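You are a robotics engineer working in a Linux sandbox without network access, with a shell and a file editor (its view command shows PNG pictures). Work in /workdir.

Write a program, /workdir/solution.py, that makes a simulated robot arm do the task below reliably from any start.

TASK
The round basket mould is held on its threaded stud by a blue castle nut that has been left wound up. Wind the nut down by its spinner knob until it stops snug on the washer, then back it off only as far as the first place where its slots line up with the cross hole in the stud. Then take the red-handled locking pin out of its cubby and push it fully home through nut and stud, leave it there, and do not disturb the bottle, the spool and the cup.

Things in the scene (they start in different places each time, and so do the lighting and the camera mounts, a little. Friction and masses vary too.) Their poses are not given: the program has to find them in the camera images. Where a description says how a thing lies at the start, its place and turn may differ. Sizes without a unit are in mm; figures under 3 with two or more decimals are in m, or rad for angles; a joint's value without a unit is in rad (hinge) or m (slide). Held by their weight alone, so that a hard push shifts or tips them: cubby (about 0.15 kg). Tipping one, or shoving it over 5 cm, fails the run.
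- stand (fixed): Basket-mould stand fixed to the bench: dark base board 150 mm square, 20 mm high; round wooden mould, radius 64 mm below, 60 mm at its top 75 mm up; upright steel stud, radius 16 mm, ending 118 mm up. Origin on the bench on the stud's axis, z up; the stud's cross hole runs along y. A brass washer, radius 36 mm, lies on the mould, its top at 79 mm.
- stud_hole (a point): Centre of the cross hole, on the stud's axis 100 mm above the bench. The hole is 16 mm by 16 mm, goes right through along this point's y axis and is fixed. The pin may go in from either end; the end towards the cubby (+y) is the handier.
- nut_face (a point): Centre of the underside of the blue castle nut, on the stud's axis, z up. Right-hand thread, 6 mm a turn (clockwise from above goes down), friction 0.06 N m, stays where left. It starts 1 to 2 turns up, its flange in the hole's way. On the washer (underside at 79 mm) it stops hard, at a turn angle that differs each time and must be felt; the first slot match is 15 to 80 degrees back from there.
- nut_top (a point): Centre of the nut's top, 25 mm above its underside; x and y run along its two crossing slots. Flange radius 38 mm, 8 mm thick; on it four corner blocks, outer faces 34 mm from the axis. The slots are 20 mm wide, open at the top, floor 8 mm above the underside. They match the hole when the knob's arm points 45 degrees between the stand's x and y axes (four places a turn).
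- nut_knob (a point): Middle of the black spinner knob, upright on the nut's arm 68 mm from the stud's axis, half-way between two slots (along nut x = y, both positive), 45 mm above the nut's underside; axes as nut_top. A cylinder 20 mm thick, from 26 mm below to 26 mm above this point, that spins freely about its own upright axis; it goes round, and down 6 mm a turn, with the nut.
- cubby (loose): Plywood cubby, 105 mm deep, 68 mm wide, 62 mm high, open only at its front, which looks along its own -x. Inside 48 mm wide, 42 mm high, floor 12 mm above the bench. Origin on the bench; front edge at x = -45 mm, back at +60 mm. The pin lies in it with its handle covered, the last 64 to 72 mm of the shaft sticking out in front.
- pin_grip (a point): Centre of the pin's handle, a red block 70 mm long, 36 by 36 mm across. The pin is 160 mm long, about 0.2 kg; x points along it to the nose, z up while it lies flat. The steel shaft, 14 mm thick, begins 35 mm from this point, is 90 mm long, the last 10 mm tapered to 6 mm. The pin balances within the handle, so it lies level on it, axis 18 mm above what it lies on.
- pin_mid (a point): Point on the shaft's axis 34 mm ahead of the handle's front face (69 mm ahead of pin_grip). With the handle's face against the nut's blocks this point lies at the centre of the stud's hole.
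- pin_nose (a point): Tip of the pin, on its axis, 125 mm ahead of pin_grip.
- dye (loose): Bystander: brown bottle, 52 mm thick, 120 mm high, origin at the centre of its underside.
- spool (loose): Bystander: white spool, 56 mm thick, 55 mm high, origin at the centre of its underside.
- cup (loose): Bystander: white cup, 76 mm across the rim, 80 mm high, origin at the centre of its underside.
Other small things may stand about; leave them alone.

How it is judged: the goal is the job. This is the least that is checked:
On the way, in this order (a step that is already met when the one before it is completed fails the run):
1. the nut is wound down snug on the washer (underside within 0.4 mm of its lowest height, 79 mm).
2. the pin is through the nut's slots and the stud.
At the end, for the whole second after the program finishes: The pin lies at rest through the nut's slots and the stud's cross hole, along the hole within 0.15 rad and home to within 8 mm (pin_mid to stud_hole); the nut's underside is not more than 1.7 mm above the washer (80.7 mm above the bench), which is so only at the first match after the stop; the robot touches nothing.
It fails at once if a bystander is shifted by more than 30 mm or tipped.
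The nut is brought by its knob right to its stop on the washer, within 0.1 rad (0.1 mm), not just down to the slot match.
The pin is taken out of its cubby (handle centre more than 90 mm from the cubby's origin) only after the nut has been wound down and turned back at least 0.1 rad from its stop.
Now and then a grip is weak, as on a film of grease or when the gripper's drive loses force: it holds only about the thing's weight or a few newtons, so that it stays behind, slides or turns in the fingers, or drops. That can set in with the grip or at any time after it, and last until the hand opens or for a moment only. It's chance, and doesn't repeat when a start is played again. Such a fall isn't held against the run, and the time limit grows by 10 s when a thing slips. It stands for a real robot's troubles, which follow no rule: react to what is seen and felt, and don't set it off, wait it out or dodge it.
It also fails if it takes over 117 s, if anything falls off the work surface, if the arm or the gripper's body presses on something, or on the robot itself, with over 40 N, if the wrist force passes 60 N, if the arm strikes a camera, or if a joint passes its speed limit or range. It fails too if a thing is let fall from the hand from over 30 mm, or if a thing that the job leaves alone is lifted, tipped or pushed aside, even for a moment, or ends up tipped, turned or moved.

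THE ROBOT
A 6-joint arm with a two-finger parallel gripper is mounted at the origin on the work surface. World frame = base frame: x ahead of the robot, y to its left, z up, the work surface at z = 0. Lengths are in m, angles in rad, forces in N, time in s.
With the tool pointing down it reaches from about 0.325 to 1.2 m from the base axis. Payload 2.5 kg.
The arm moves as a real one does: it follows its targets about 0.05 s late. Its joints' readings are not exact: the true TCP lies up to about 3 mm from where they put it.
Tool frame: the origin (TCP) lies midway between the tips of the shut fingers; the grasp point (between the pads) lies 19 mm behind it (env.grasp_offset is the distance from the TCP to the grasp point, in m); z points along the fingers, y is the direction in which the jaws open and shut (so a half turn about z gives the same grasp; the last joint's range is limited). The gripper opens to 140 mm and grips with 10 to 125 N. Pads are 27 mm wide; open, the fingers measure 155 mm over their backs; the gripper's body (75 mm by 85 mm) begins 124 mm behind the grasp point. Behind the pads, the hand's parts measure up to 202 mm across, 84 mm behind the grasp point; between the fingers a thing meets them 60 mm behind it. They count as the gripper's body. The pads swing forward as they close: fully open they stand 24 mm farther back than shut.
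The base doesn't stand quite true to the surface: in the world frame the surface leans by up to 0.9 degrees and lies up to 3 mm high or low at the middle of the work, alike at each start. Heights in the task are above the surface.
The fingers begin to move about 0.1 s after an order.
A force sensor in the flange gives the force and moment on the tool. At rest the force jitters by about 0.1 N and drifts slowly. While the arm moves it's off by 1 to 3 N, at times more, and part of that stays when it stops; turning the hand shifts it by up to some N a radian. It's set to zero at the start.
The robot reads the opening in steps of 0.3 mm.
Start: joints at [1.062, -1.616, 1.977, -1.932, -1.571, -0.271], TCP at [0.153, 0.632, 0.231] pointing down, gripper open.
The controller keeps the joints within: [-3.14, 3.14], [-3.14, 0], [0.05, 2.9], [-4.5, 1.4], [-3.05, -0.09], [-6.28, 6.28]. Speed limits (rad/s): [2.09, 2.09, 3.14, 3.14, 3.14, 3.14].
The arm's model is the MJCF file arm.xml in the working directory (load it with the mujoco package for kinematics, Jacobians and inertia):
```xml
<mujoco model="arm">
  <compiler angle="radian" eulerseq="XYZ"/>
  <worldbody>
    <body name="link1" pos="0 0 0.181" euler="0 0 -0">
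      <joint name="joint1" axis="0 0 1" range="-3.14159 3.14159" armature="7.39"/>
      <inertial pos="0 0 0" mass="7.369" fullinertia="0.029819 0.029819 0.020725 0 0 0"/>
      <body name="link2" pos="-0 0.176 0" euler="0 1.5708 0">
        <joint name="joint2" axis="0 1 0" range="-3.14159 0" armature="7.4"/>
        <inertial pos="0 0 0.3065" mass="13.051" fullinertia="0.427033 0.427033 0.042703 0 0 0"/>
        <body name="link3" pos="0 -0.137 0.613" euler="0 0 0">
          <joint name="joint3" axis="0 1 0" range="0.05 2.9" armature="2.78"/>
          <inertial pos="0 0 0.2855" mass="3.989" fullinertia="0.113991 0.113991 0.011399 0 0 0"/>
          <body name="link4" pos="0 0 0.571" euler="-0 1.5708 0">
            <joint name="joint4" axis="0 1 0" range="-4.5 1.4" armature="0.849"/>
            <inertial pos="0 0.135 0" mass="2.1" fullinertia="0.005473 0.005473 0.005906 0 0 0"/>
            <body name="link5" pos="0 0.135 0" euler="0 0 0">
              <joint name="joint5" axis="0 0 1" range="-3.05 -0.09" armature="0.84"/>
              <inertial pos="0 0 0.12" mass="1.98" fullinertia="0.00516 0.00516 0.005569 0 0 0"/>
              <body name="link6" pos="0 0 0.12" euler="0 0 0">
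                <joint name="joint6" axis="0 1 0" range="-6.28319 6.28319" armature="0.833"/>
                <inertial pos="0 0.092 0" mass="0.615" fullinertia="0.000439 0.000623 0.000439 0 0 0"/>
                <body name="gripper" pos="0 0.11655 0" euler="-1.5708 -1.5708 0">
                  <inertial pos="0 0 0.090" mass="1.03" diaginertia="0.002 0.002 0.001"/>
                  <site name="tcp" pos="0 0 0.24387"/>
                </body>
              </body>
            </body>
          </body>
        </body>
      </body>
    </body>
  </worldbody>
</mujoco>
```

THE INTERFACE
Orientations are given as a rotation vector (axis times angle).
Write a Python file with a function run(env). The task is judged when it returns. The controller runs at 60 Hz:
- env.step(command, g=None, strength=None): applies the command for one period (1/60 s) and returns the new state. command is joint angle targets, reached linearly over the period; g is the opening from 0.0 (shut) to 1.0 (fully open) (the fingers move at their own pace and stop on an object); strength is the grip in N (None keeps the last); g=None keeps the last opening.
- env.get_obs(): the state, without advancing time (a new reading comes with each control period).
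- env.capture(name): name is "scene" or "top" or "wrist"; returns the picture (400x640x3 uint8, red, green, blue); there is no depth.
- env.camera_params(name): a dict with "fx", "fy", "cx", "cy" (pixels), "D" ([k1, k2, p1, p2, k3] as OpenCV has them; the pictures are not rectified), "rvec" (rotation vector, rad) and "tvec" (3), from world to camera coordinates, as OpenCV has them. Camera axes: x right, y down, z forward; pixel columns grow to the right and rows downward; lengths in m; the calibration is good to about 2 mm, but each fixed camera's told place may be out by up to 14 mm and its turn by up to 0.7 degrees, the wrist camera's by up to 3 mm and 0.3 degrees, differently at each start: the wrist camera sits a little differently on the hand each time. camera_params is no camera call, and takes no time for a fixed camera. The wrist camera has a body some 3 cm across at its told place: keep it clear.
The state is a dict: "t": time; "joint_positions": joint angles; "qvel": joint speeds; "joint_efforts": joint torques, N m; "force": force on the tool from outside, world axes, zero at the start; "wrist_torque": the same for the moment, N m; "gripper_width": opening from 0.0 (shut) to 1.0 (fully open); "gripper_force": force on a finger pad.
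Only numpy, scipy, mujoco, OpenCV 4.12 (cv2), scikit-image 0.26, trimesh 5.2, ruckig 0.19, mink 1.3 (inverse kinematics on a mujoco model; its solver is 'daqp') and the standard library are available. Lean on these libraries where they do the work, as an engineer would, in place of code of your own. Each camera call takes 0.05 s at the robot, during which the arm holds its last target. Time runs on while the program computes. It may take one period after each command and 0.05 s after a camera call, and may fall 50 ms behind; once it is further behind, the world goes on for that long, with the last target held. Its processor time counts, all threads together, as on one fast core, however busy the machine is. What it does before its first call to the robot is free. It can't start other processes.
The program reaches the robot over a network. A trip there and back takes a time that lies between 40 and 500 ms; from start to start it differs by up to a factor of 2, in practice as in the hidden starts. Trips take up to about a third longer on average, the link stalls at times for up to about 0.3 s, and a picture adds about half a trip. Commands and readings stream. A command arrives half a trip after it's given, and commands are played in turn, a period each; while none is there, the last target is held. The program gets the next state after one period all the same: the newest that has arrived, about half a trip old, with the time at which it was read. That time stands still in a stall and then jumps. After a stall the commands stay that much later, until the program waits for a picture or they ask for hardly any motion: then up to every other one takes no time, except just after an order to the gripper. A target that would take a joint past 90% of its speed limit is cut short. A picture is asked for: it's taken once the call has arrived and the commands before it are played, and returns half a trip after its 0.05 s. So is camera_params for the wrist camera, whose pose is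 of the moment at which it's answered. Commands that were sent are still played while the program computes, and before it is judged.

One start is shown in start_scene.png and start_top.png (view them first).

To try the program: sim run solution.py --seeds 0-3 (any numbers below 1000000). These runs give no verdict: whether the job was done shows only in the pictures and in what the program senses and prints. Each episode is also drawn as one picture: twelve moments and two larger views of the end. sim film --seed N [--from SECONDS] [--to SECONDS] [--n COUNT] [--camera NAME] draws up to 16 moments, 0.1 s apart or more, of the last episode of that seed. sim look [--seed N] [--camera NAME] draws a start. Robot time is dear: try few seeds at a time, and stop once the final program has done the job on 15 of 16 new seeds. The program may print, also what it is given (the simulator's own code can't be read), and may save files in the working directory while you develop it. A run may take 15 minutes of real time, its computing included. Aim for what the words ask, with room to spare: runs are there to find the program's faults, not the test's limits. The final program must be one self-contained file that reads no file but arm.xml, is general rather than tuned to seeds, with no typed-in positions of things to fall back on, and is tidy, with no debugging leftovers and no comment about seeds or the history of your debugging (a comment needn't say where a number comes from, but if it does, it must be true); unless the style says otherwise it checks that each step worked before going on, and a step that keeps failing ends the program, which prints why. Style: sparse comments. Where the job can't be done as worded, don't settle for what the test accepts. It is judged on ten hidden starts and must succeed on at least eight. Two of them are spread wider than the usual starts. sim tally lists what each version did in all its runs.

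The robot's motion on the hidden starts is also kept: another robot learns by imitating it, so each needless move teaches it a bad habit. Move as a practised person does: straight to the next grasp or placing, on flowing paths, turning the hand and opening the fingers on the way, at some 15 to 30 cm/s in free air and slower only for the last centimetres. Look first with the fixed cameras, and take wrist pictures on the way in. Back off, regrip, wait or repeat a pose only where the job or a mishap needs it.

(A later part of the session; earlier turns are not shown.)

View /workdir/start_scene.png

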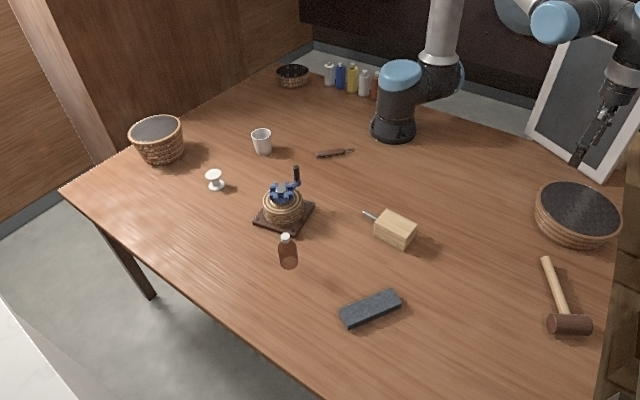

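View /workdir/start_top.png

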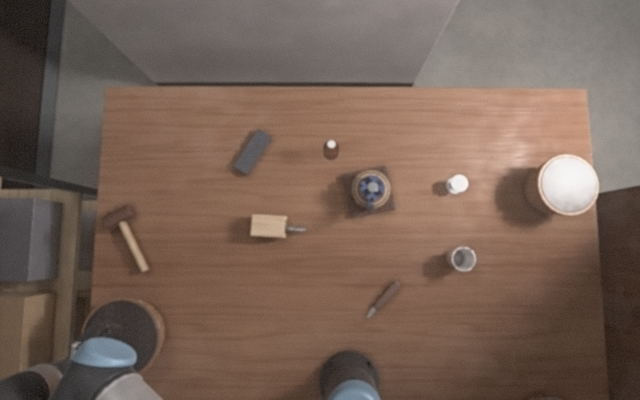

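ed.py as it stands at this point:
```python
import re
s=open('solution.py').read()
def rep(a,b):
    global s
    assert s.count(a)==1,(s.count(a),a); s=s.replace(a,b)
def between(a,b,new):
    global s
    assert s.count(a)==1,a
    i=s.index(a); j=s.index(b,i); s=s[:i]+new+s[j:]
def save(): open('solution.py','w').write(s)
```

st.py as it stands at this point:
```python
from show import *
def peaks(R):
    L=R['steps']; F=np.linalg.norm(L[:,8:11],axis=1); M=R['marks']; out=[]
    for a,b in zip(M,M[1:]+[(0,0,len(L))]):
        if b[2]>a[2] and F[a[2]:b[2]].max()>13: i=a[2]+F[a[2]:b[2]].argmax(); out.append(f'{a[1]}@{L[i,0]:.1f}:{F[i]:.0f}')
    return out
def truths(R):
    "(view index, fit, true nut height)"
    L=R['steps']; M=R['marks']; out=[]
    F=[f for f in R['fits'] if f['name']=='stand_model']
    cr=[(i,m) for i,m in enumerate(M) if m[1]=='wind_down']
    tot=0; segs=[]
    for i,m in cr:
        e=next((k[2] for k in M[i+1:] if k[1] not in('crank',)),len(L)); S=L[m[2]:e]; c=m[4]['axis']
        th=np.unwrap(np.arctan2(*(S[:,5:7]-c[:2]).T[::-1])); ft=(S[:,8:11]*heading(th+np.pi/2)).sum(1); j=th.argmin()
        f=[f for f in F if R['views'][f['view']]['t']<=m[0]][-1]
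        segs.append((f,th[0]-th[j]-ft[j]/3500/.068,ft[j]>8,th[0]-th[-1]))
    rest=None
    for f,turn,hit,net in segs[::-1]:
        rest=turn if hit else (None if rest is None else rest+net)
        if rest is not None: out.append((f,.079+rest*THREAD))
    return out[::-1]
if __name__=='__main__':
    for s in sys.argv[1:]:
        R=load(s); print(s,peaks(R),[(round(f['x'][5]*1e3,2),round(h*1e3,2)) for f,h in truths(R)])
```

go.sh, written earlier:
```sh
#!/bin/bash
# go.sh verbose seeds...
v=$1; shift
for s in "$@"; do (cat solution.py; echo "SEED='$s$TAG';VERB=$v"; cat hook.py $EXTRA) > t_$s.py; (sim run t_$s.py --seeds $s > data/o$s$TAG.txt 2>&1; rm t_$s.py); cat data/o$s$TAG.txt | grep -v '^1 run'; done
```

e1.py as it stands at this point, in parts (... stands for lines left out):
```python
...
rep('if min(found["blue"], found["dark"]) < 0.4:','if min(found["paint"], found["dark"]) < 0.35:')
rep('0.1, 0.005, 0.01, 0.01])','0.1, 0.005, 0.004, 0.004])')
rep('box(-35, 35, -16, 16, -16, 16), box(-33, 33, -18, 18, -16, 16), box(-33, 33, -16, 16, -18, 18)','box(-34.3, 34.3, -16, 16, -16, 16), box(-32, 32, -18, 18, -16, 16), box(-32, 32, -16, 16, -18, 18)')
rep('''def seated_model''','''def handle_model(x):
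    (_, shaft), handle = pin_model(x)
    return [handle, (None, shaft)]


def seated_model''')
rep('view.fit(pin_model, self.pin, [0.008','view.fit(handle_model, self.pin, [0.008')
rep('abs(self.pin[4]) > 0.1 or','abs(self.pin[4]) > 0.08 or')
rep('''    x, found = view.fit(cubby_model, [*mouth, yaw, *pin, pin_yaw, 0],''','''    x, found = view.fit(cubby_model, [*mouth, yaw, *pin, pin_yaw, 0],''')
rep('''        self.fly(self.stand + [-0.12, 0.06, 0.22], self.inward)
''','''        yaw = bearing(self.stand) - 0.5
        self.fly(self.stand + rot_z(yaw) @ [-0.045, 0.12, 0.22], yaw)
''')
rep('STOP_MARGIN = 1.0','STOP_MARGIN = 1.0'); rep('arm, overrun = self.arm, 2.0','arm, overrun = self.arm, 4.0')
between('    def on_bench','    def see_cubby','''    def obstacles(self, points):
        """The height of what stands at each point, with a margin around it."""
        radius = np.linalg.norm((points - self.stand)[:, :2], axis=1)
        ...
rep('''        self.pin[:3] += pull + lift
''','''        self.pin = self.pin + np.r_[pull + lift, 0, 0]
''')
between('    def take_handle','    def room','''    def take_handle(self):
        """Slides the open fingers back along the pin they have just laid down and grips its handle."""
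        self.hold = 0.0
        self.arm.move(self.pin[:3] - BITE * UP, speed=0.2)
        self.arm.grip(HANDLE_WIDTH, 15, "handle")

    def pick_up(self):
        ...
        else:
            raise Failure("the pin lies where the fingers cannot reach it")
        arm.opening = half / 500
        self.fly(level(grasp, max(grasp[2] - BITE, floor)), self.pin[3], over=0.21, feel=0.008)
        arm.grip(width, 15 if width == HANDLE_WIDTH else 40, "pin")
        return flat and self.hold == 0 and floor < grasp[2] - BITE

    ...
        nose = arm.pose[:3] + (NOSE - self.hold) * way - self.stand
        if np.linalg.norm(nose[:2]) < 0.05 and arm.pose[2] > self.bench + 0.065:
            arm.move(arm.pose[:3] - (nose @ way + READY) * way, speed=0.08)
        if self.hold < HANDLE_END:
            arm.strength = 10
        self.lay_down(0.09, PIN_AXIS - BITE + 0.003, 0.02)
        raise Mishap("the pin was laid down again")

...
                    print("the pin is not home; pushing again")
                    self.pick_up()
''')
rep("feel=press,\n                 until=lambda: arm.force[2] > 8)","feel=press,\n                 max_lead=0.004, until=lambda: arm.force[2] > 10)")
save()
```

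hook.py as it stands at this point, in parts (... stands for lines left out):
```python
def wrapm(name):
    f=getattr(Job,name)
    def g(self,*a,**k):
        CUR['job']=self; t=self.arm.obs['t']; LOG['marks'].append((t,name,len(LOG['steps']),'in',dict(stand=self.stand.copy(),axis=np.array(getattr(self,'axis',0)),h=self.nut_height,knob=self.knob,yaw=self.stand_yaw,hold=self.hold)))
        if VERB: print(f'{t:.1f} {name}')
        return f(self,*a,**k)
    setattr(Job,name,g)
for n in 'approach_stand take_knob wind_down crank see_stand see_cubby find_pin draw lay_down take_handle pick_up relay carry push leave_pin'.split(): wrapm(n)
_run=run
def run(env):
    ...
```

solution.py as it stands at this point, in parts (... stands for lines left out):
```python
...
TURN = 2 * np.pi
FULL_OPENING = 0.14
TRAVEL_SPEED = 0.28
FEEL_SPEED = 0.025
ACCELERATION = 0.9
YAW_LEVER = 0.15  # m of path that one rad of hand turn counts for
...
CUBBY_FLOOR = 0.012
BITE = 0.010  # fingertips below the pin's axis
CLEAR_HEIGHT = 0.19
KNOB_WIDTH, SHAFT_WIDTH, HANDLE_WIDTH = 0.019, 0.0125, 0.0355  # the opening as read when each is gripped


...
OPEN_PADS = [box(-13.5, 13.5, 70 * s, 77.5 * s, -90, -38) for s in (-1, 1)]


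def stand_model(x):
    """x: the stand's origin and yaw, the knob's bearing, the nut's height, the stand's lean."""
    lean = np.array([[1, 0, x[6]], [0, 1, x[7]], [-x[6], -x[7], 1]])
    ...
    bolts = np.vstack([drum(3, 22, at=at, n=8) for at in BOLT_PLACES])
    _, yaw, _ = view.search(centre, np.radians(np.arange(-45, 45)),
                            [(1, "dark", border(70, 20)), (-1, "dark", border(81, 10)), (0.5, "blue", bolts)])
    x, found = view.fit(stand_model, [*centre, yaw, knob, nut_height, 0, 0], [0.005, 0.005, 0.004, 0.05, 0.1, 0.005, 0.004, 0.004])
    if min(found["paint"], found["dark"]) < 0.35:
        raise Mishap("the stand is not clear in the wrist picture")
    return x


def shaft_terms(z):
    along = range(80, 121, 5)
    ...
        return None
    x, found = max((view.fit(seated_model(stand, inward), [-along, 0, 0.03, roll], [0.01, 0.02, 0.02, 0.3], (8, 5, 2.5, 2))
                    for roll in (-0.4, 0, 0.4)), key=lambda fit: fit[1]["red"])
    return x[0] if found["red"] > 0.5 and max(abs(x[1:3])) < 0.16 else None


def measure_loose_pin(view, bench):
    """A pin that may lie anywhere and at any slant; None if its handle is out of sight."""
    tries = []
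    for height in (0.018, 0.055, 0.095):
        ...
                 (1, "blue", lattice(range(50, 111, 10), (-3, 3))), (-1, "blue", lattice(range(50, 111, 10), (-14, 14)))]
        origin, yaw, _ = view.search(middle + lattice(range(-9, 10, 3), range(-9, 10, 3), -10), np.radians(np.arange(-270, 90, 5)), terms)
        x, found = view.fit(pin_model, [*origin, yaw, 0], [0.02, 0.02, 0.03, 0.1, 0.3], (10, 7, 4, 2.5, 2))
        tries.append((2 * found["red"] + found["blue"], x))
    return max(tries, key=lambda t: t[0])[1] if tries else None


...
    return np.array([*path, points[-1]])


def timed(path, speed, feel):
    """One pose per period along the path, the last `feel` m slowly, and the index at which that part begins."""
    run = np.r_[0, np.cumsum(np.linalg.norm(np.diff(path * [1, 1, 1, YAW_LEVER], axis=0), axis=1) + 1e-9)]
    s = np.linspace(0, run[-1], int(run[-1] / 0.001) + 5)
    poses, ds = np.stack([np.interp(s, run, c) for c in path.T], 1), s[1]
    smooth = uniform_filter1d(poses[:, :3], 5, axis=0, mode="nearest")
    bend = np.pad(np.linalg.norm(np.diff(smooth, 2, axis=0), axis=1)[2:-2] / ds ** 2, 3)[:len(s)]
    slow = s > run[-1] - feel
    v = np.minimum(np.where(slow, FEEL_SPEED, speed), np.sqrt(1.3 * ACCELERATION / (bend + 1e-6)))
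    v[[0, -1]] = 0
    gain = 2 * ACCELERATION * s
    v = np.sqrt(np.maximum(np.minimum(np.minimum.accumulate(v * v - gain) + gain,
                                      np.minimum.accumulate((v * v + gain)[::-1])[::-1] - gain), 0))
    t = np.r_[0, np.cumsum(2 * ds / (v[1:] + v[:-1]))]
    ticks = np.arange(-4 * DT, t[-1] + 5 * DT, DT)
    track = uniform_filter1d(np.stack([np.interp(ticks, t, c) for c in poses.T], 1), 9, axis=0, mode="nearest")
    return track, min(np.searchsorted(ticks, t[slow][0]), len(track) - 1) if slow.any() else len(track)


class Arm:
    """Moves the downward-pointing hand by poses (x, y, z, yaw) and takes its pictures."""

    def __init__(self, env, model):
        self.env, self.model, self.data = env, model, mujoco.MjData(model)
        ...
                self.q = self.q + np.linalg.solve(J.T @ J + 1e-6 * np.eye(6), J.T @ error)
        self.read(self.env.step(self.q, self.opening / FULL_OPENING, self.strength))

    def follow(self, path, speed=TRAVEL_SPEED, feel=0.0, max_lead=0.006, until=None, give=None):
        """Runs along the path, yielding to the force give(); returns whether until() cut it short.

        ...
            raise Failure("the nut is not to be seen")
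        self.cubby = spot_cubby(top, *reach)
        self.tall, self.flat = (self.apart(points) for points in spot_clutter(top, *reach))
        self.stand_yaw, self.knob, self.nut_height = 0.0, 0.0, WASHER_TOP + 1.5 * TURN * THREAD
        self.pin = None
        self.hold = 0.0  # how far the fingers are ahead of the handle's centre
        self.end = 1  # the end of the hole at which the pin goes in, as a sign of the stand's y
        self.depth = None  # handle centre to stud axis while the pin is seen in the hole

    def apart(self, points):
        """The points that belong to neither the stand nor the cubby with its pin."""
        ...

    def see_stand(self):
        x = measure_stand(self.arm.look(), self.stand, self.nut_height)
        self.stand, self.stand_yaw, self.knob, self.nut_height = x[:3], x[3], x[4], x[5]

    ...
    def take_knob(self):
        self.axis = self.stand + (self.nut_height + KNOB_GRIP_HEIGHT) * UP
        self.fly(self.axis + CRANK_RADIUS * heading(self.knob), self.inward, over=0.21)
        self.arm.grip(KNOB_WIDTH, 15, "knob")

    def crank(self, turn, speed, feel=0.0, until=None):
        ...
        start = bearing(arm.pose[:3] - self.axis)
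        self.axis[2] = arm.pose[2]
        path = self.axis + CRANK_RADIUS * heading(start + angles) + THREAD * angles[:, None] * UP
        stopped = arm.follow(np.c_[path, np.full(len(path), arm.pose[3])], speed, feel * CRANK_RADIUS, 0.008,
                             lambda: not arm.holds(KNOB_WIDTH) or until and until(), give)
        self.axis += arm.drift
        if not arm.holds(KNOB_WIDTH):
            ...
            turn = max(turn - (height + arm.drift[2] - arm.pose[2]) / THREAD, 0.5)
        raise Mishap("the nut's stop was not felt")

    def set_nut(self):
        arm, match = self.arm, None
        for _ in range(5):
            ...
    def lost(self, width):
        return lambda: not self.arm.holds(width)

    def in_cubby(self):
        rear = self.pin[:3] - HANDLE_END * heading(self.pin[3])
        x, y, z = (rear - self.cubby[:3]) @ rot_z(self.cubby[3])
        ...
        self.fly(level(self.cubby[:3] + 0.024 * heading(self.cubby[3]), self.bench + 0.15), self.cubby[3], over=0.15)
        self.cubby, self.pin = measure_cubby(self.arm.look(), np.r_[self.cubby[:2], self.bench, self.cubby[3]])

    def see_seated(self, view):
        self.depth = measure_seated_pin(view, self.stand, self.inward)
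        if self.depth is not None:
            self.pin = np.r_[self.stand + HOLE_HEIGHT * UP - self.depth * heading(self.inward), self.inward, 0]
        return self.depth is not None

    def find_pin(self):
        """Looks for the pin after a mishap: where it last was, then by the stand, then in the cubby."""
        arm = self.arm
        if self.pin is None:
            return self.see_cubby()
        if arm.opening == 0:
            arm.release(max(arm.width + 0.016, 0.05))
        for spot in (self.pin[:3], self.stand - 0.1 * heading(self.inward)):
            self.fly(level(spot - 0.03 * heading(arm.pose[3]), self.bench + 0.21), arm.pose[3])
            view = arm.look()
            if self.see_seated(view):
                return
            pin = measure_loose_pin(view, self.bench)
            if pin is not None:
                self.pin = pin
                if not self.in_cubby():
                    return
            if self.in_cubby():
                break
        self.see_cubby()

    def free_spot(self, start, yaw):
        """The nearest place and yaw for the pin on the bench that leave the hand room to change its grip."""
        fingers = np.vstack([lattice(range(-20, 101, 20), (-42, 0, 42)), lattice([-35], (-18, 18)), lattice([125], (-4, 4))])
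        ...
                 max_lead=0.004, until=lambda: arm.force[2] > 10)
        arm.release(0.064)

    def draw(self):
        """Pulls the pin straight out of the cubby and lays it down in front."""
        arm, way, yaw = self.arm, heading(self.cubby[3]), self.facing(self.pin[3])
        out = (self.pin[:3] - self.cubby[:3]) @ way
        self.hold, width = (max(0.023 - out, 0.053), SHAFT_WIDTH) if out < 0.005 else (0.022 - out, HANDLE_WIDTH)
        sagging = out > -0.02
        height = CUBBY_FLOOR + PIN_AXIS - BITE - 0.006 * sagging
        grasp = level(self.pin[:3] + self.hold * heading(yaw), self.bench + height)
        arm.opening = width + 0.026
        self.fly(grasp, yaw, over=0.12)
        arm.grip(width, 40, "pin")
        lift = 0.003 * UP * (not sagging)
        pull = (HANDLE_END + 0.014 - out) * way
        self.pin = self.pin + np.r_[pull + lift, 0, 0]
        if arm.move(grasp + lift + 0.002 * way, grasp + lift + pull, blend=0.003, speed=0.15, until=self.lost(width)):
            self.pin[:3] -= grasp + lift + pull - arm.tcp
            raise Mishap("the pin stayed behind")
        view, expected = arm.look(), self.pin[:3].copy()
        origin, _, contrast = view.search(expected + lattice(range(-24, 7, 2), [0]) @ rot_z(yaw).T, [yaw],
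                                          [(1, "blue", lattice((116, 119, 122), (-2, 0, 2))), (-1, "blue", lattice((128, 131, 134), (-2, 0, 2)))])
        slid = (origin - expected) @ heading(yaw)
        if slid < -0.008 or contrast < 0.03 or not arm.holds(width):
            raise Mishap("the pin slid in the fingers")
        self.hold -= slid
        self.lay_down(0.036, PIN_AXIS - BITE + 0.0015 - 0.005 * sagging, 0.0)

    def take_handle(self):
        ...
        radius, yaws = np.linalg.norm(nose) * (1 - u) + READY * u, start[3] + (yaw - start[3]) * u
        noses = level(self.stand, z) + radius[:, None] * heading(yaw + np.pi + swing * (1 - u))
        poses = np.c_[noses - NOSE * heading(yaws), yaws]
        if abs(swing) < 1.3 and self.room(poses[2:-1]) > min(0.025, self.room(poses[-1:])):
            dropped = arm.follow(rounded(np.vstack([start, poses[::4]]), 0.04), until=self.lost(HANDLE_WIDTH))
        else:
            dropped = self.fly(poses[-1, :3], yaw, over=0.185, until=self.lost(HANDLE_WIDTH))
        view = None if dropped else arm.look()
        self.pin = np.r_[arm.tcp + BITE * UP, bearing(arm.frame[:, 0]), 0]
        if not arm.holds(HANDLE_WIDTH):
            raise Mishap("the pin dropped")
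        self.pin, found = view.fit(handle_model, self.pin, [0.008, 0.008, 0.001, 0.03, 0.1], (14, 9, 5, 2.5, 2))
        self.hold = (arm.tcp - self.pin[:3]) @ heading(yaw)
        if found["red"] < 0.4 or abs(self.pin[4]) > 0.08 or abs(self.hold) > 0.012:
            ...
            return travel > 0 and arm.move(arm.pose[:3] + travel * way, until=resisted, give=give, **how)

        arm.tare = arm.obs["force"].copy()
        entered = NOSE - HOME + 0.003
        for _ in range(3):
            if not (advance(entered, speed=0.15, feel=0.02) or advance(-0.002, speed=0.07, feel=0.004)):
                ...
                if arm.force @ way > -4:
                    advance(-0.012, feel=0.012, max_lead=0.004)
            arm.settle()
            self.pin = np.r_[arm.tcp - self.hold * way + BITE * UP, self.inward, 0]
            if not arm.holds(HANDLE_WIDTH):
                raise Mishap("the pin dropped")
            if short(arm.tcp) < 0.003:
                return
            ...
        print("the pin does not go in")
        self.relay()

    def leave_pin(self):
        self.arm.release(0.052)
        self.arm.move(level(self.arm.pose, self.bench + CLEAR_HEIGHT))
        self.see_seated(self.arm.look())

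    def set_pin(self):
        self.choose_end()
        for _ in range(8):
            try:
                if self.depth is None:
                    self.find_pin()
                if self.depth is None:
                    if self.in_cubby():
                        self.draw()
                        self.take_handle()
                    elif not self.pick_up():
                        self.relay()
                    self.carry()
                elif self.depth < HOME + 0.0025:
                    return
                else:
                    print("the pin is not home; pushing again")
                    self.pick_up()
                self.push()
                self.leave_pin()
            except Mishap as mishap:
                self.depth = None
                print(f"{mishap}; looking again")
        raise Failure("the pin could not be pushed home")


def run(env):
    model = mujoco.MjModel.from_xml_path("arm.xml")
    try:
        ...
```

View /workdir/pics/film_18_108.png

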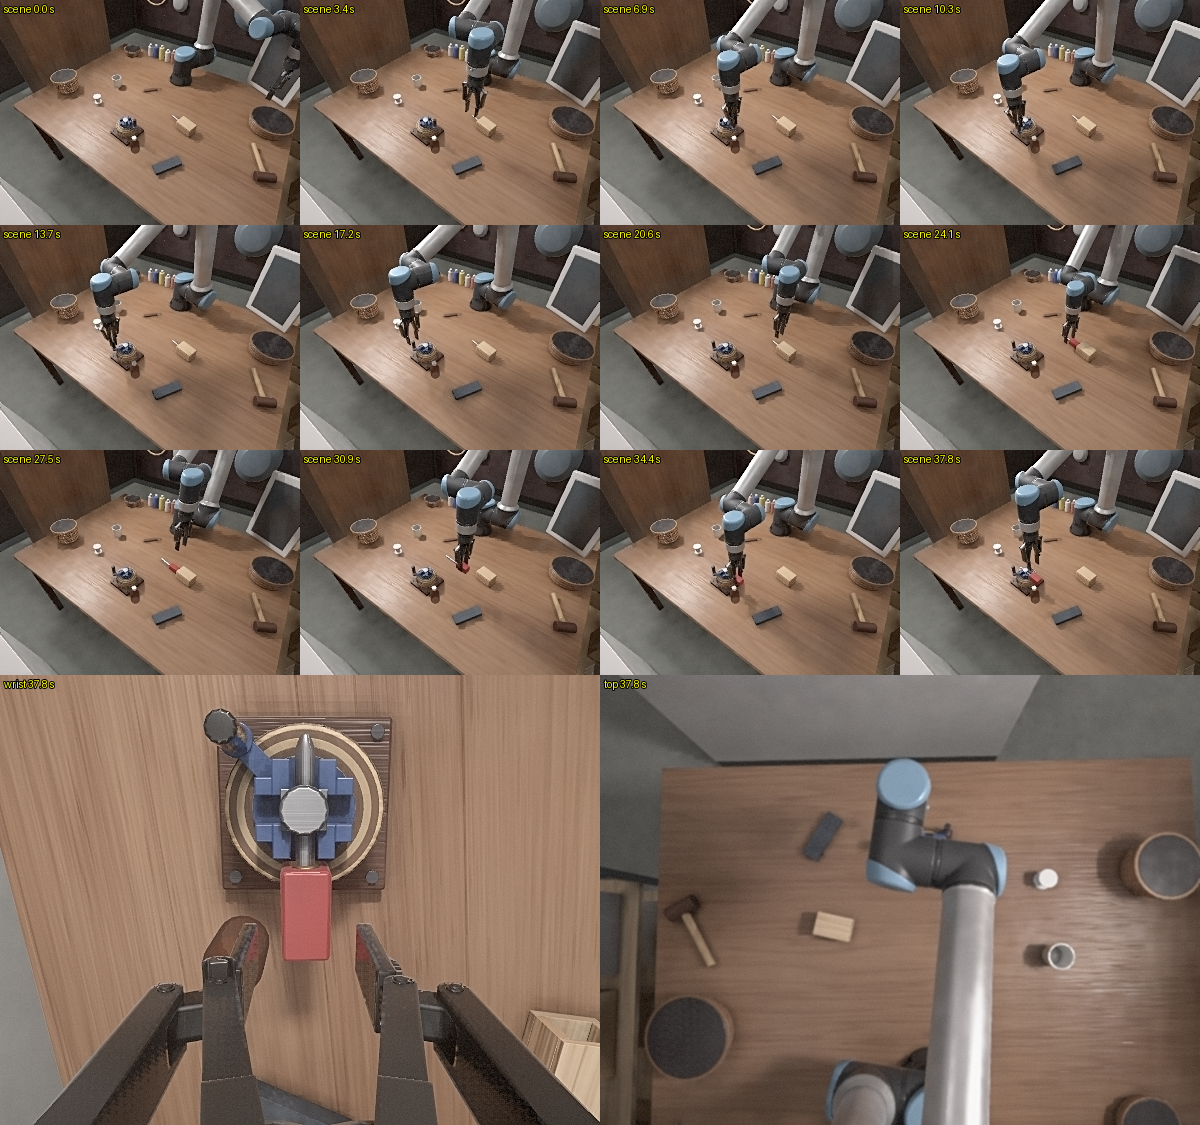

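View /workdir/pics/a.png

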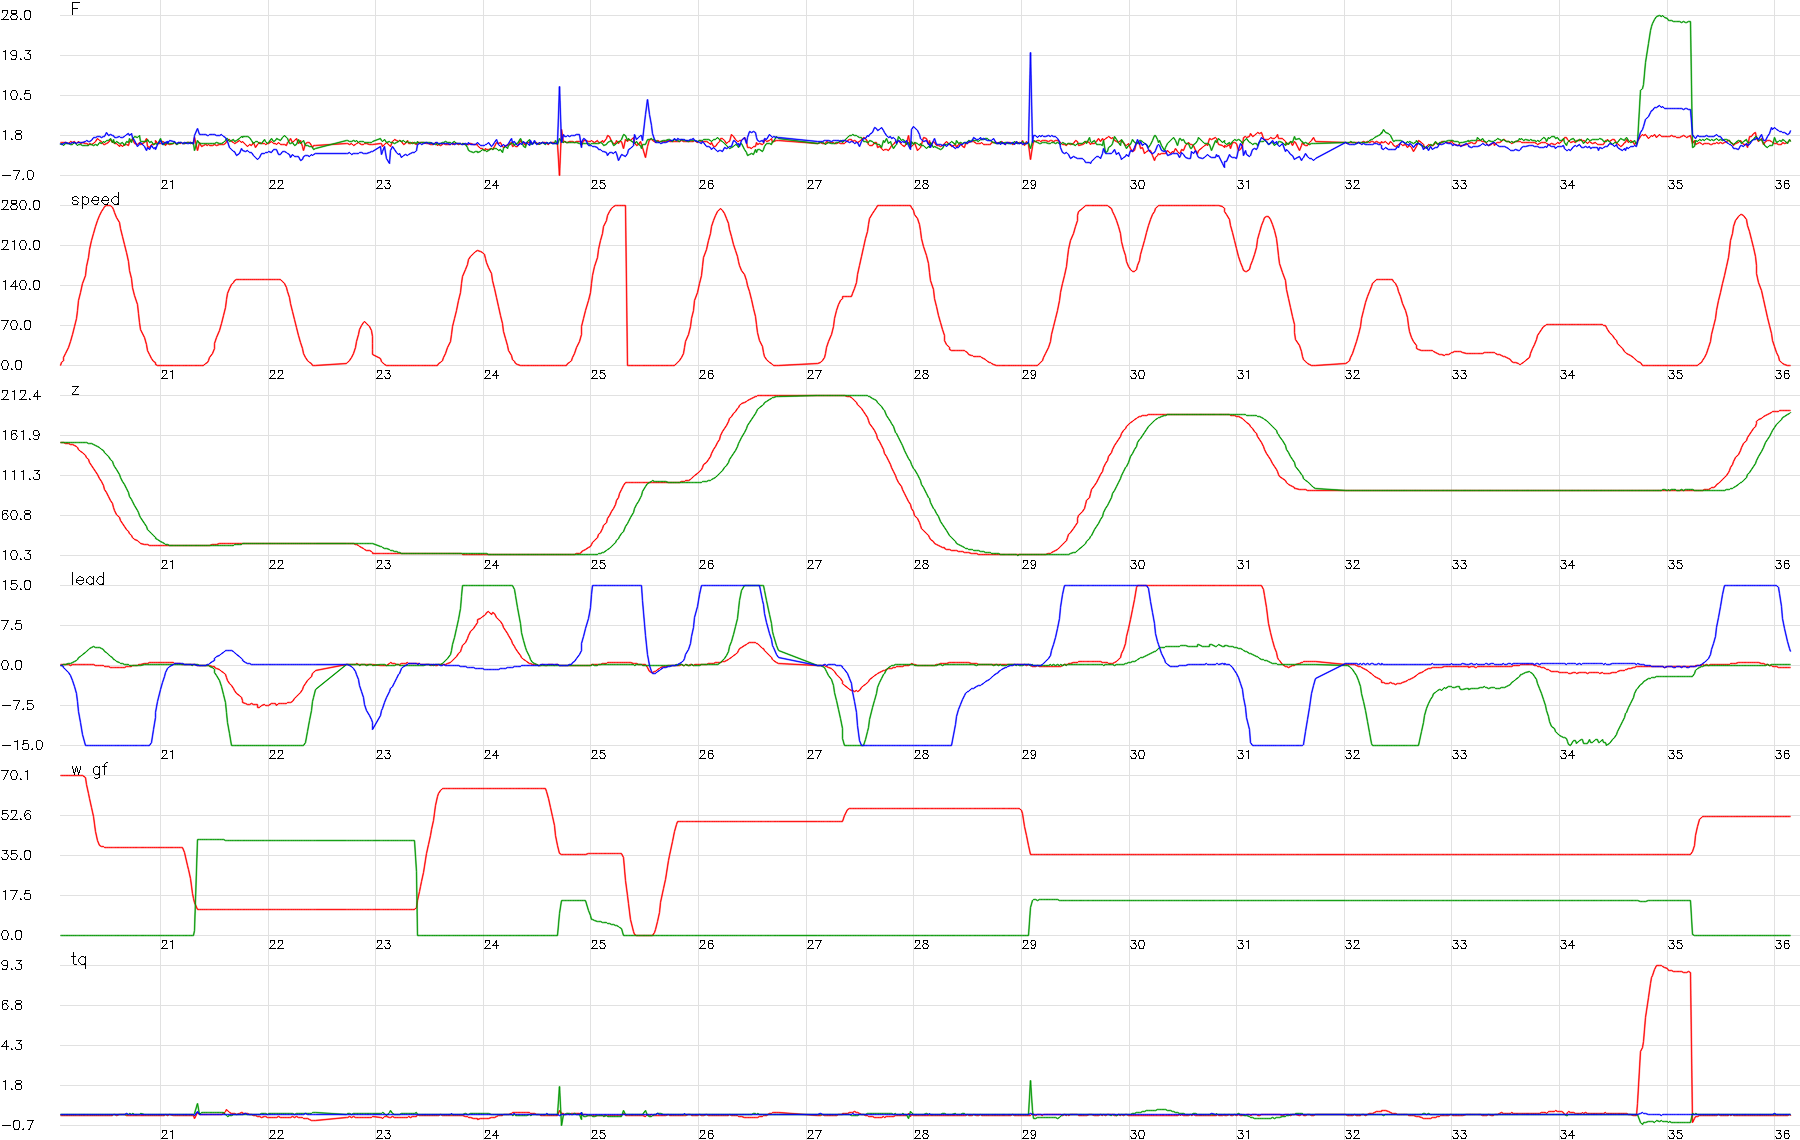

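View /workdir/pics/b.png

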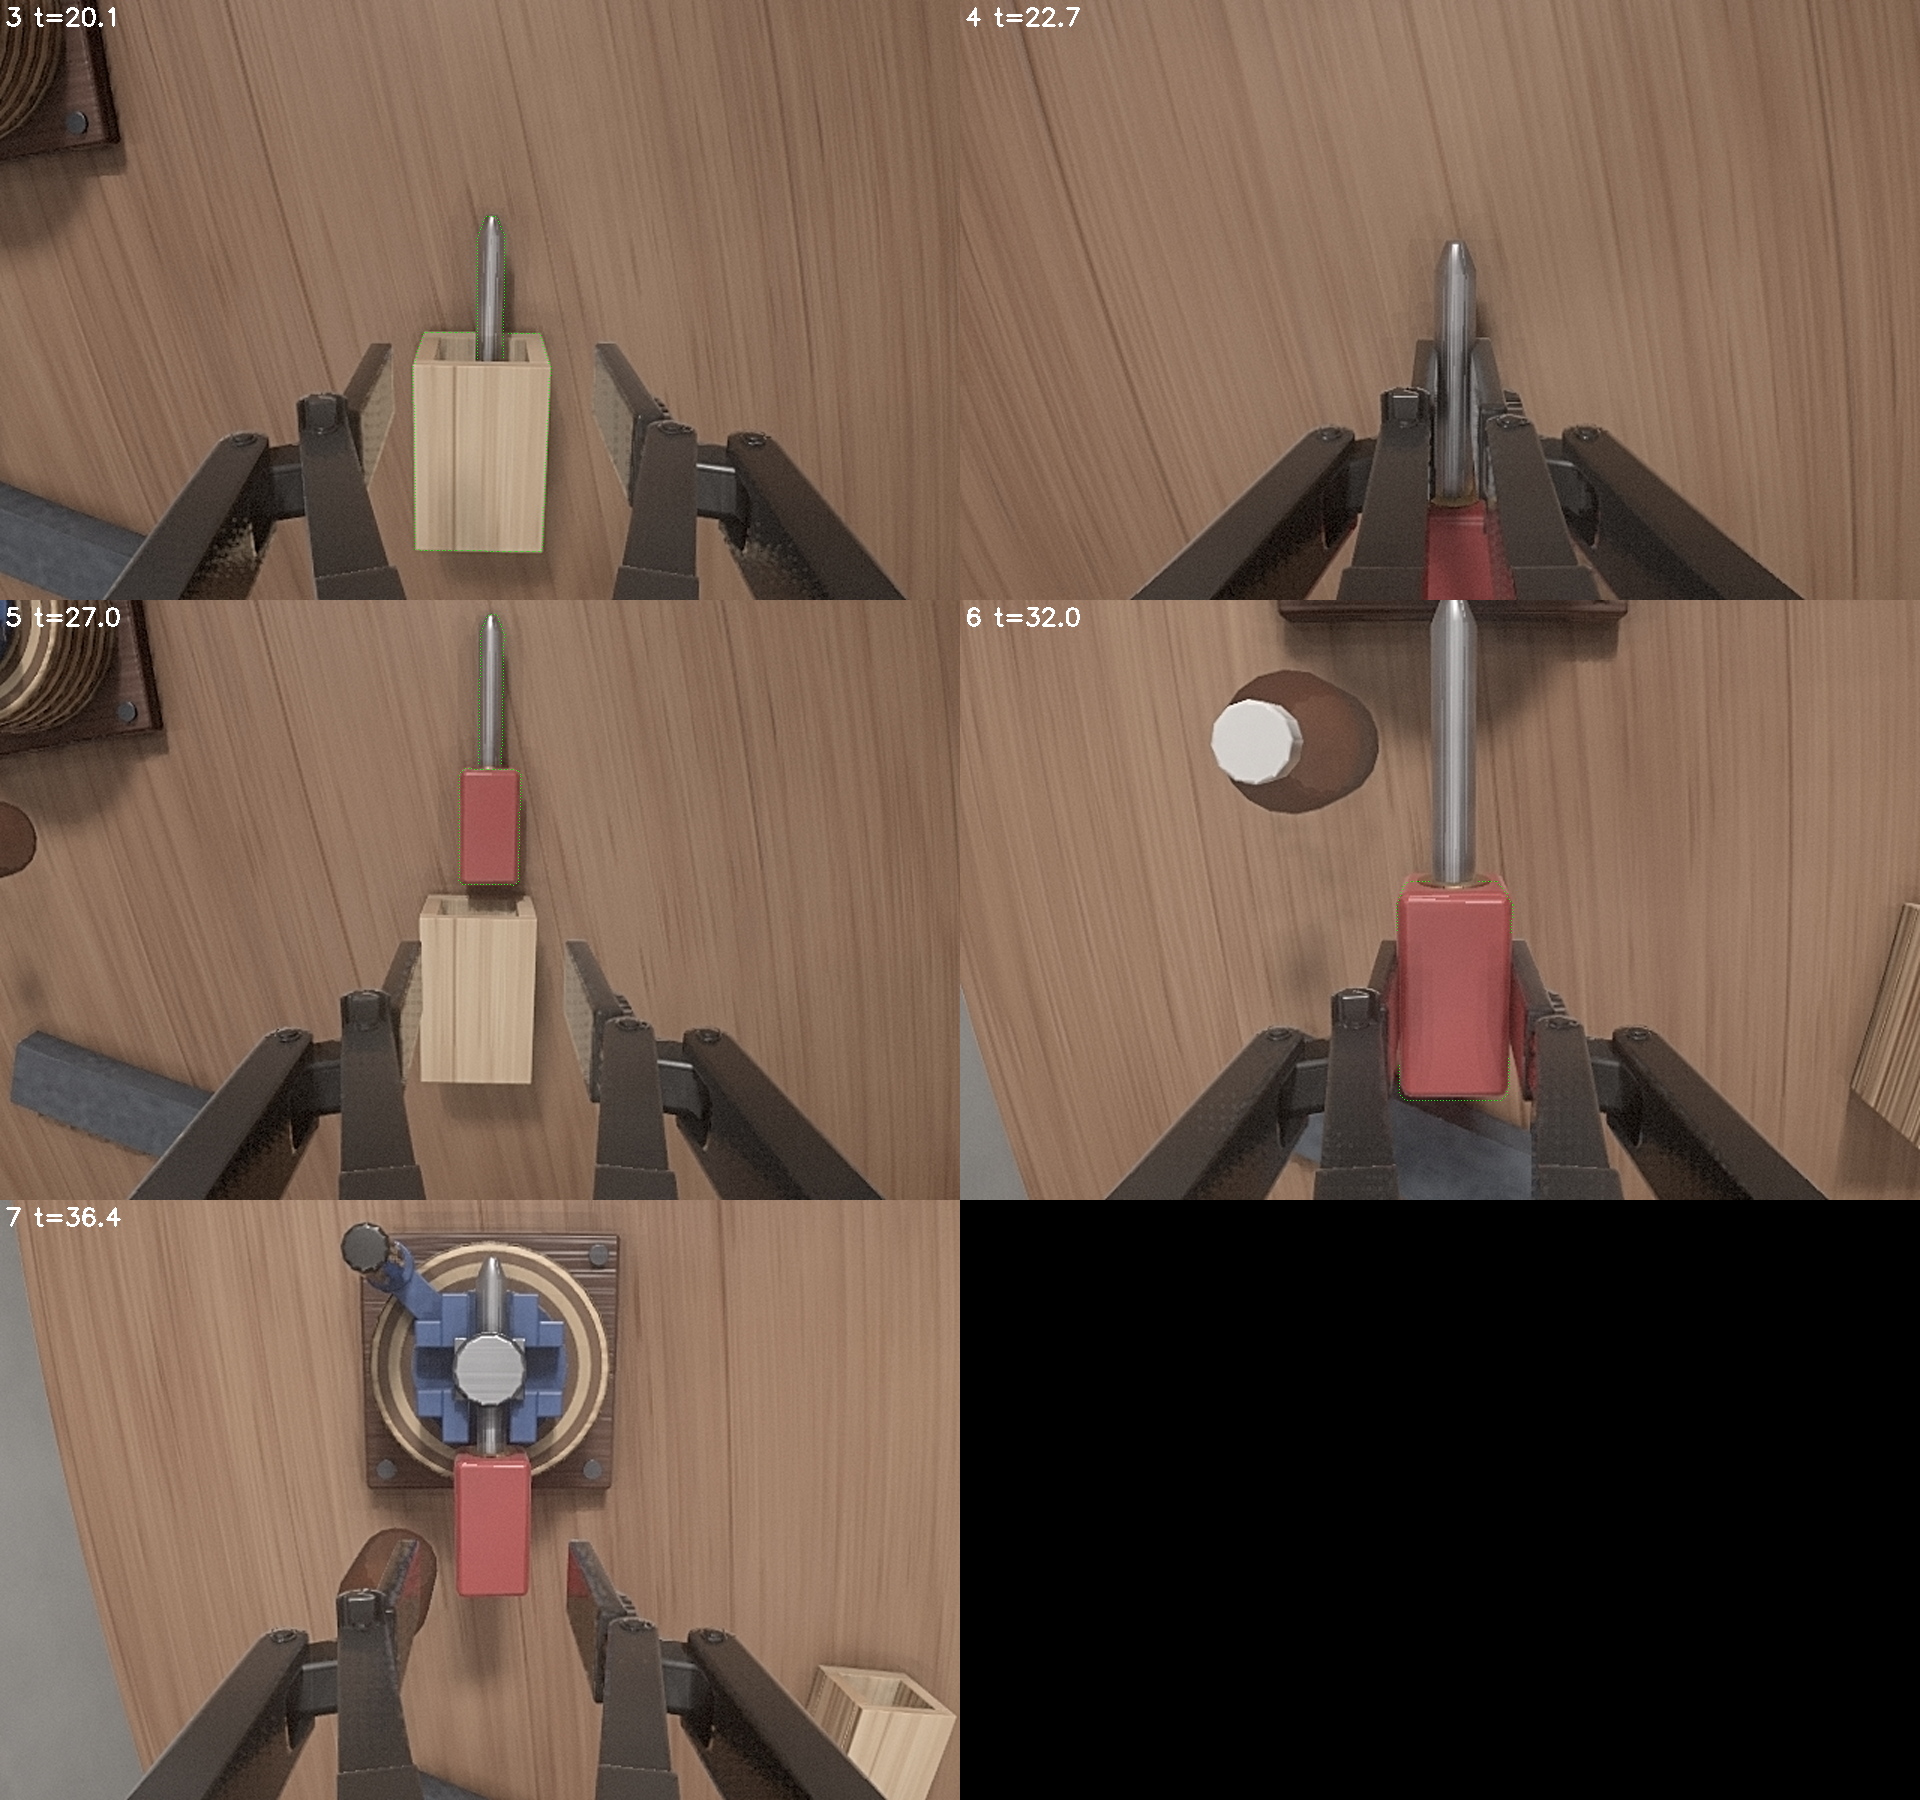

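```bash
cd /workdir; cat > e1.py <<'E'
from ed import *
between('def timed','class Arm','''def timed(path, speed, feel):
    """One pose per period along the path, and which of them lie in the slow stretches `feel` (m before the end)."""
    run = np.r_[0, np.cumsum(np.linalg.norm(np.diff(path * [1, 1, 1, YAW_LEVER], axis=0), axis=1) + 1e-9)]
    s = np.linspace(0, run[-1], int(run[-1] / 0.001) + 7)
    poses, ds = np.stack([np.interp(s, run, c) for c in path.T], 1), s[1]
    smooth = uniform_filter1d(poses[:, :3], 5, axis=0, mode="nearest")
    bend = np.pad(np.linalg.norm(np.diff(smooth, 2, axis=0), axis=1)[2:-2] / ds ** 2, 3)
    slow = np.zeros(len(s), bool)
    for far, near in feel:
        slow |= (run[-1] - s < far) & (run[-1] - s >= near)
    v = np.minimum(np.where(slow, FEEL_SPEED, speed), np.sqrt(1.3 * ACCELERATION / (bend + 1e-6)))
    v[[0, -1]] = 0
    gain = 2 * ACCELERATION * s
    v = np.sqrt(np.maximum(np.minimum(np.minimum.accumulate(v * v - gain) + gain,
                                      np.minimum.accumulate((v * v + gain)[::-1])[::-1] - gain), 0))
    t = np.r_[0, np.cumsum(2 * ds / (v[1:] + v[:-1]))]
    ticks = np.arange(-4 * DT, t[-1] + 5 * DT, DT)
    track = uniform_filter1d(np.stack([np.interp(ticks, t, c) for c in poses.T], 1), 9, axis=0, mode="nearest")
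    return track, np.interp(ticks, t, slow) > 0.5


''')
between('    def follow','    def move','''    def follow(self, path, speed=TRAVEL_SPEED, feel=(), max_lead=0.006, until=None, holding=None, give=None):
        """Runs along the path, yielding to the force give(); returns whether it was cut short.

        It halts at once when until() is true, and brakes if the fingers leave the opening `holding`.
        In the stretches `feel` the target stays within max_lead of the late readings, which bounds a contact's force.
        """
        track, slow = timed(path, speed, feel)
        self.drift, i, rate, felt, least, lost = np.zeros(3), 0.0, 1.0, 0.0, np.inf, False
        while i < len(track) - 1:
            felt = (felt + rate * FEEL_SPEED * DT) * slow[int(i)]
            lead = min(np.linalg.norm(self.pose[:3] - self.tcp), felt)
            lost = lost or holding is not None and not self.holds(holding)
            rate += -0.1 if lost else 0.3 * (np.clip((max_lead - lead) / 0.002, 0, 1) - rate)
            if lost and rate <= 0:
                break
            i = min(i + rate, len(track) - 1)
            if give:
                self.drift += GIVE * DT * give()
            k = min(int(i), len(track) - 2)
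            self.step(track[k] + (i - k) * (track[k + 1] - track[k]) + np.r_[self.drift, 0])
            if until and until():
                return True
            force = np.linalg.norm(self.force)
            if force > max(40, least + 10):
                raise Mishap("the hand ran into something")
            least = min(least, force)
        return lost

''')
rep('FEEL_SPEED = 0.025','FEEL_SPEED = 0.03')
rep('''speed, feel * CRANK_RADIUS, 0.008,
                             lambda: not arm.holds(KNOB_WIDTH) or until and until(), give)''','''speed, [(feel * CRANK_RADIUS, 0)], 0.009,
                             lambda: not arm.holds(KNOB_WIDTH) or until and until(), give=give)''')
rep('self.arm.grip(KNOB_WIDTH, 15, "knob")','self.arm.grip(KNOB_WIDTH, LIGHT_GRIP, "knob")')
rep('self.arm.grip(HANDLE_WIDTH, 15, "handle")','self.arm.grip(HANDLE_WIDTH, LIGHT_GRIP, "handle")')
rep('arm.grip(width, 15 if width == HANDLE_WIDTH else 40, "pin")','arm.grip(width, LIGHT_GRIP if width == HANDLE_WIDTH else FIRM_GRIP, "pin")')
rep('KNOB_WIDTH, SHAFT_WIDTH, HANDLE_WIDTH =','LIGHT_GRIP, FIRM_GRIP = 12, 40  # N; the light grip slides before the wrist is overloaded\nKNOB_WIDTH, SHAFT_WIDTH, HANDLE_WIDTH =')
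rep('''        if self.hold < HANDLE_END:
            arm.strength = 10
''','')
rep("over=0.21, feel=0.008)","feel=[(0.008, 0)])")
rep("feel=press,","feel=[(press, 0)],")
rep('''        raise Mishap("the stand is not clear in the wrist picture")
    return x''','''        raise Mishap("the stand is not clear in the wrist picture")
    if found["paint"] < 0.7:
        x[5] -= 0.002  # a doubtful height is taken low, so that feeling for the stop begins early
    return x''')
between('    def set_nut','    def in_cubby','''    def leave_knob(self):
        """Lets go and looks back at the nut from the way to the cubby."""
        self.arm.release(0.05)
        way = heading(bearing(self.cubby[:3] - self.stand))
        self.fly(self.stand + 0.04 * (way - heading(self.inward)) + 0.21 * UP, self.inward)
        self.see_stand()

    def set_nut(self):
        match, seen = None, False
        for _ in range(6):
            try:
                if not seen:
                    self.approach_stand()
                seen = False
                if match is not None:
                    match += wrap(self.stand_yaw + TURN / 8 - match, TURN / 4)
                    if abs(wrap(self.knob - match)) < 0.08:
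                        return
                    print("the slots are off the hole; correcting")
                self.take_knob()
                if match is None:
                    match = self.wind_down()
                self.crank(wrap(match - bearing(self.arm.pose[:3] - self.axis)), 0.12)
                self.leave_knob()
                seen = True
            except Mishap as mishap:
                print(f"{mishap}; looking again")
                self.arm.release(0.05)
        raise Failure("the nut could not be brought to its stop and back to the slot match")

    # ------------------------------------------------------------ the pin

''')
between('    def in_cubby','    def obstacles','''    def in_cubby(self, doubt):
        rear = self.pin[:3] - HANDLE_END * heading(self.pin[3])
        x, y, z = (rear - self.cubby[:3]) @ rot_z(self.cubby[3])
        return -0.11 < x < 0.003 + doubt and abs(y) < 0.02 + doubt / 2 and z < 0.05 + doubt

''')
between('    def see_seated','    def free_spot','''    def see_seated(self, view):
        depth = measure_seated_pin(view, self.stand, self.inward)
        if depth is None:
            return None
        self.pin = np.r_[self.stand + HOLE_HEIGHT * UP - depth * heading(self.inward), self.inward, 0]
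        return "home" if depth < HOME + 0.0025 else "hole"

    def find_pin(self):
        """Looks for the pin, after a mishap first where it last was; returns "cubby", "loose", "hole" or "home"."""
        arm = self.arm
        if arm.opening == 0:
            arm.release(max(arm.width + 0.016, 0.05))
        for spot in () if self.pin is None else (self.pin[:3], self.stand - 0.1 * heading(self.inward)):
            self.fly(level(spot - 0.02 * heading(arm.pose[3]), self.bench + 0.22), arm.pose[3])
            view = arm.look()
            if where := self.see_seated(view):
                return where
            pin, whole = measure_loose_pin(view, self.bench)
            if pin is not None:
                self.pin = pin
            if self.in_cubby(0.0 if whole else 0.035):
                break
            if pin is not None:
                return "loose"
        self.see_cubby()
        return "cubby"

''')
rep('''"""A pin that may lie anywhere and at any slant; None if its handle is out of sight."""''','''"""A pin that may lie anywhere and at any slant (None if unseen), and whether its whole handle shows."""''')
rep('''        tries.append((2 * found["red"] + found["blue"], x))
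    return max(tries, key=lambda t: t[0])[1] if tries else None''','''        tries.append((2 * found["red"] + found["blue"], x, found["red"] > 0.85))
    return max(tries, key=lambda t: t[0])[1:] if tries else (None, False)''')
rep('found["red"] > 0.5 and max','found["red"] > 0.45 and max')
between('    def draw','    def take_handle','''    def draw(self):
        """Pulls the pin straight out of the cubby by its shaft and lays it down in front."""
        arm, way, yaw = self.arm, heading(self.cubby[3]), self.facing(self.pin[3])
        out = (self.pin[:3] - self.cubby[:3]) @ way
        self.hold = max(0.023 - out, 0.053)
        tipped = out > -0.025  # left half out, it may rest on its nose
        grasp = level(self.pin[:3] + self.hold * heading(yaw), self.bench + PIN_AXIS - BITE + CUBBY_FLOOR * (not tipped))
        arm.opening = 0.04
        self.fly(grasp, yaw, over=0.12)
        arm.grip(SHAFT_WIDTH, FIRM_GRIP, "shaft")
        lift, pull = 0.003 * UP, max(HANDLE_END + 0.014 - out, 0.005) * way
        if arm.move(grasp + lift + 0.002 * way, grasp + lift + pull, blend=0.003, speed=0.16, holding=SHAFT_WIDTH):
            raise Mishap("the pin stayed behind")
        self.pin = self.pin + np.r_[lift + pull, 0, 0]
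        tip = [(w, "blue", lattice(along, (-2, 0, 2))) for w, along in ((1, (116, 119, 122)), (-1, (128, 131, 134)))]
        seen, _, contrast = arm.look().search(self.pin[:3] + lattice(range(-24, 7), [0]) @ rot_z(yaw).T, [yaw], tip)
        slid = (self.pin[:3] - seen) @ heading(yaw)
        if slid > 0.008 or contrast < 0.03 or not arm.holds(SHAFT_WIDTH):
            raise Mishap("the pin slid in the fingers")
        self.hold += slid
        self.lay_down(0.036, PIN_AXIS - BITE + 0.0015, 0.0)
        if tipped:
            raise Mishap("the pin was drawn out at a slant")

''')
rep('self.room(poses[2:-1]) > min(0.025, self.room(poses[-1:]))','self.room(poses[2:]) > min(0.02, self.room(poses[-1:]) - 0.003)')
rep('0.04), until=self.lost(HANDLE_WIDTH))','0.04), holding=HANDLE_WIDTH)')
rep('over=0.185, until=self.lost(HANDLE_WIDTH))','over=0.185, holding=HANDLE_WIDTH)')
rep('''        if not arm.holds(HANDLE_WIDTH):
            raise Mishap("the pin dropped")
        self.pin, found''','''        if dropped or not arm.holds(HANDLE_WIDTH):
            raise Mishap("the pin dropped")
        self.pin, found''')
between('        entered = NOSE','            self.pin = np.r_[arm.tcp - self.hold','''        mouth = NOSE - HOME + 0.016
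        for _ in range(3):
            if not advance(-0.001, speed=0.1, feel=[(mouth + 0.007, mouth - 0.012), (0.004, 0)]):
                arm.settle()
                if arm.force @ way > -4:
                    advance(-0.012, feel=[(0.012, 0)], max_lead=0.0035)
            arm.settle()
''')
between('    def leave_pin','def run','''    def leave_pin(self):
        self.arm.release(0.052)
        self.arm.move(level(self.arm.pose, self.bench + CLEAR_HEIGHT))
        return self.see_seated(self.arm.look())

    def set_pin(self):
        self.choose_end()
        where = None
        for _ in range(8):
            try:
                where = where or self.find_pin()
                if where == "home":
                    return
                if where == "hole":
                    print("the pin is not home; pushing again")
                    self.pick_up()
                else:
                    if where == "cubby":
                        self.draw()
                        self.take_handle()
                    elif not self.pick_up():
                        self.relay()
                    self.carry()
                self.push()
                where = self.leave_pin()
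            except Mishap as mishap:
                where = None
                print(f"{mishap}; looking again")
        raise Failure("the pin could not be pushed home")


''')
rep("        self.depth = None  # handle centre to stud axis while the pin is seen in the hole\n","")
rep('''        self.stand_yaw, self.knob,''','''        self.axis = None  # the crank's axis at the height of the fingertips, as felt
        self.stand_yaw, self.knob,''')
save()
E
python e1.py; sed -i "s/getattr(self,'axis',0)/self.axis/; s/see_stand see_cubby/leave_knob see_stand see_cubby/" hook.py
cat >> hook.py <<'E'
_search=View.search
def search(self,o,y,t):
    r=_search(self,o,y,t)
    if len(y) in(1,5): LOG.setdefault('search',[]).append((len(y),float(r[2]),int(np.linalg.norm(o-r[0],axis=1).argmin())))
    return r
View.search=search
E
cat > sm.py <<'E'
from st import *
for s in sys.argv[1:]:
    R=load(s); M=R['marks']; F=[f for f in R['fits'] if f['name']=='stand_model']
    print(s,'T%.0f'%R['steps'][-1,0],' '.join(peaks(R)),'| dh',[round(float(f['x'][5]-h)*1e3,1) for f,h in truths(R)],'paint %.2f'%F[0]['found']['paint'])
    lk=[m for m in M if m[1]=='leave_knob']
    if lk:
        ax=lk[0][4]['axis']; Rz=rot_z(F[-1]['x'][3])
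        print('    felt-obl',((ax-F[0]['x'][:3])@Rz)[:2].round(4)*1e3,'felt-nadir',((ax-F[-1]['x'][:3])@Rz)[:2].round(4)*1e3,'slot %.3f'%wrap(F[-1]['x'][4]-F[-1]['x'][3]-TURN/8,TURN/4),
          'cub',[(round(float(f['found']['ply']),2),round(float(f['found']['blue']),2)) for f in R['fits'] if f['name']=='cubby_model'],[(round(c,2),i-24 if n==1 else '') for n,c,i in R.get('search',[])],
          'pitch',[(round(float(f['x'][4]),3),round(float(f['found']['red']),2)) for f in R['fits'] if f['name']=='handle_model'],'hold',[round(float(m[4]['hold'])*1e3,1) for m in M if m[1]=='push'],
          'seat',[(round(float(f['x'][0])*1e3,1),round(float(f['found']['red']),2)) for f in sorted([f for f in R['fits'] if len(f['x'])==4][-3:],key=lambda f:f['found']['red'])[-1:]])
E
./go.sh 0 2 3 4 6 106 137| grep -v 'drawn\|printed'; python sm.py 2 3 4 6 106 137
```

```text
seed 2: ran (33.27 s, 0.23 s of it while the program computed)
  peaks (forces smoothed over 0.04 s; joint_speed as a share of its limit): {'wrist_N': 25.39, 'joint_speed': 0.41}
    done: the nut is at the first match after its stop and the pin is home
seed 3: ran (31.91 s, 0.23 s of it while the program computed)
  peaks (forces smoothed over 0.04 s; joint_speed as a share of its limit): {'wrist_N': 25.14, 'joint_speed': 0.37}
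    done: the nut is at the first match after its stop and the pin is home
seed 4: ran (35.12 s, 0.23 s of it while the program computed)
  peaks (forces smoothed over 0.04 s; joint_speed as a share of its limit): {'wrist_N': 25.42, 'joint_speed': 0.39}
    done: the nut is at the first match after its stop and the pin is home
seed 6: ran (35.64 s, 0.23 s of it while the program computed)
  peaks (forces smoothed over 0.04 s; joint_speed as a share of its limit): {'wrist_N': 27.16, 'joint_speed': 0.44}
    done: the nut is at the first match after its stop and the pin is home
seed 106: ran (33.87 s, 0.23 s of it while the program computed)
  peaks (forces smoothed over 0.04 s; joint_speed as a share of its limit): {'wrist_N': 24.26, 'joint_speed': 0.44}
    done: the nut is at the first match after its stop and the pin is home
seed 137: ran (35.92 s, 0.23 s of it while the program computed)
  peaks (forces smoothed over 0.04 s; joint_speed as a share of its limit): {'wrist_N': 33.69, 'joint_speed': 0.28}
    done: the nut is at the first match after its stop and the pin is home
2 T31 crank@9.2:27 crank@13.7:26 push@29.8:14 leave_pin@30.2:14 | dh [0.3] paint 0.91
    felt-obl [ 3.1 -3.5] felt-nadir [ 2.4 -4.8] slot -0.006 cub [(1.0, 0.97)] [(0.15, ''), (0.15, -1)] pitch [(0.022, 0.81)] hold [-1.0] seat [(73.8, 0.76)]
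3 T30 crank@14.1:26 crank@14.1:26 | dh [-0.0] paint 0.88
    felt-obl [2.3 1.2] felt-nadir [0.9 1.8] slot -0.006 cub [(0.99, 0.98)] [(0.11, ''), (0.12, -2)] pitch [(0.021, 0.86)] hold [-1.8] seat [(72.8, 0.52)]
4 T33 take_knob@7.5:15 crank@15.9:26 crank@15.9:26 | dh [-0.5] paint 0.85
    felt-obl [2.1 1.9] felt-nadir [1.  1.1] slot -0.002 cub [(0.87, 0.99)] [(0.11, ''), (0.12, -2)] pitch [(-0.006, 0.86)] hold [-1.8] seat [(73.8, 0.8)]
6 T34 crank@16.9:28 crank@16.9:28 take_handle@27.4:14 | dh [-0.3] paint 0.80
    felt-obl [2.8 1.5] felt-nadir [1.4 0.9] slot 0.002 cub [(0.99, 0.65)] [(0.12, ''), (0.12, 0)] pitch [(0.02, 0.86)] hold [-0.3] seat [(73.4, 0.79)]
106 T32 crank@15.3:25 crank@15.4:25 | dh [-1.0] paint 0.91
    felt-obl [ 2.1 -1.6] felt-nadir [ 1.4 -0.7] slot -0.002 cub [(0.99, 0.68)] [(0.11, ''), (0.12, 0)] pitch [(-0.002, 0.87)] hold [-0.2] seat [(73.7, 0.79)]
137 T34 take_knob@7.8:19 crank@10.0:34 crank@15.8:27 push@32.6:18 leave_pin@32.9:17 | dh [-0.4] paint 0.88
    felt-obl [2.6 3.3] felt-nadir [1.6 3.9] slot -0.012 cub [(1.0, 0.88)] [(0.12, ''), (0.13, -1)] pitch [(0.028, 0.84)] hold [-1.5] seat [(74.4, 0.81)]
```

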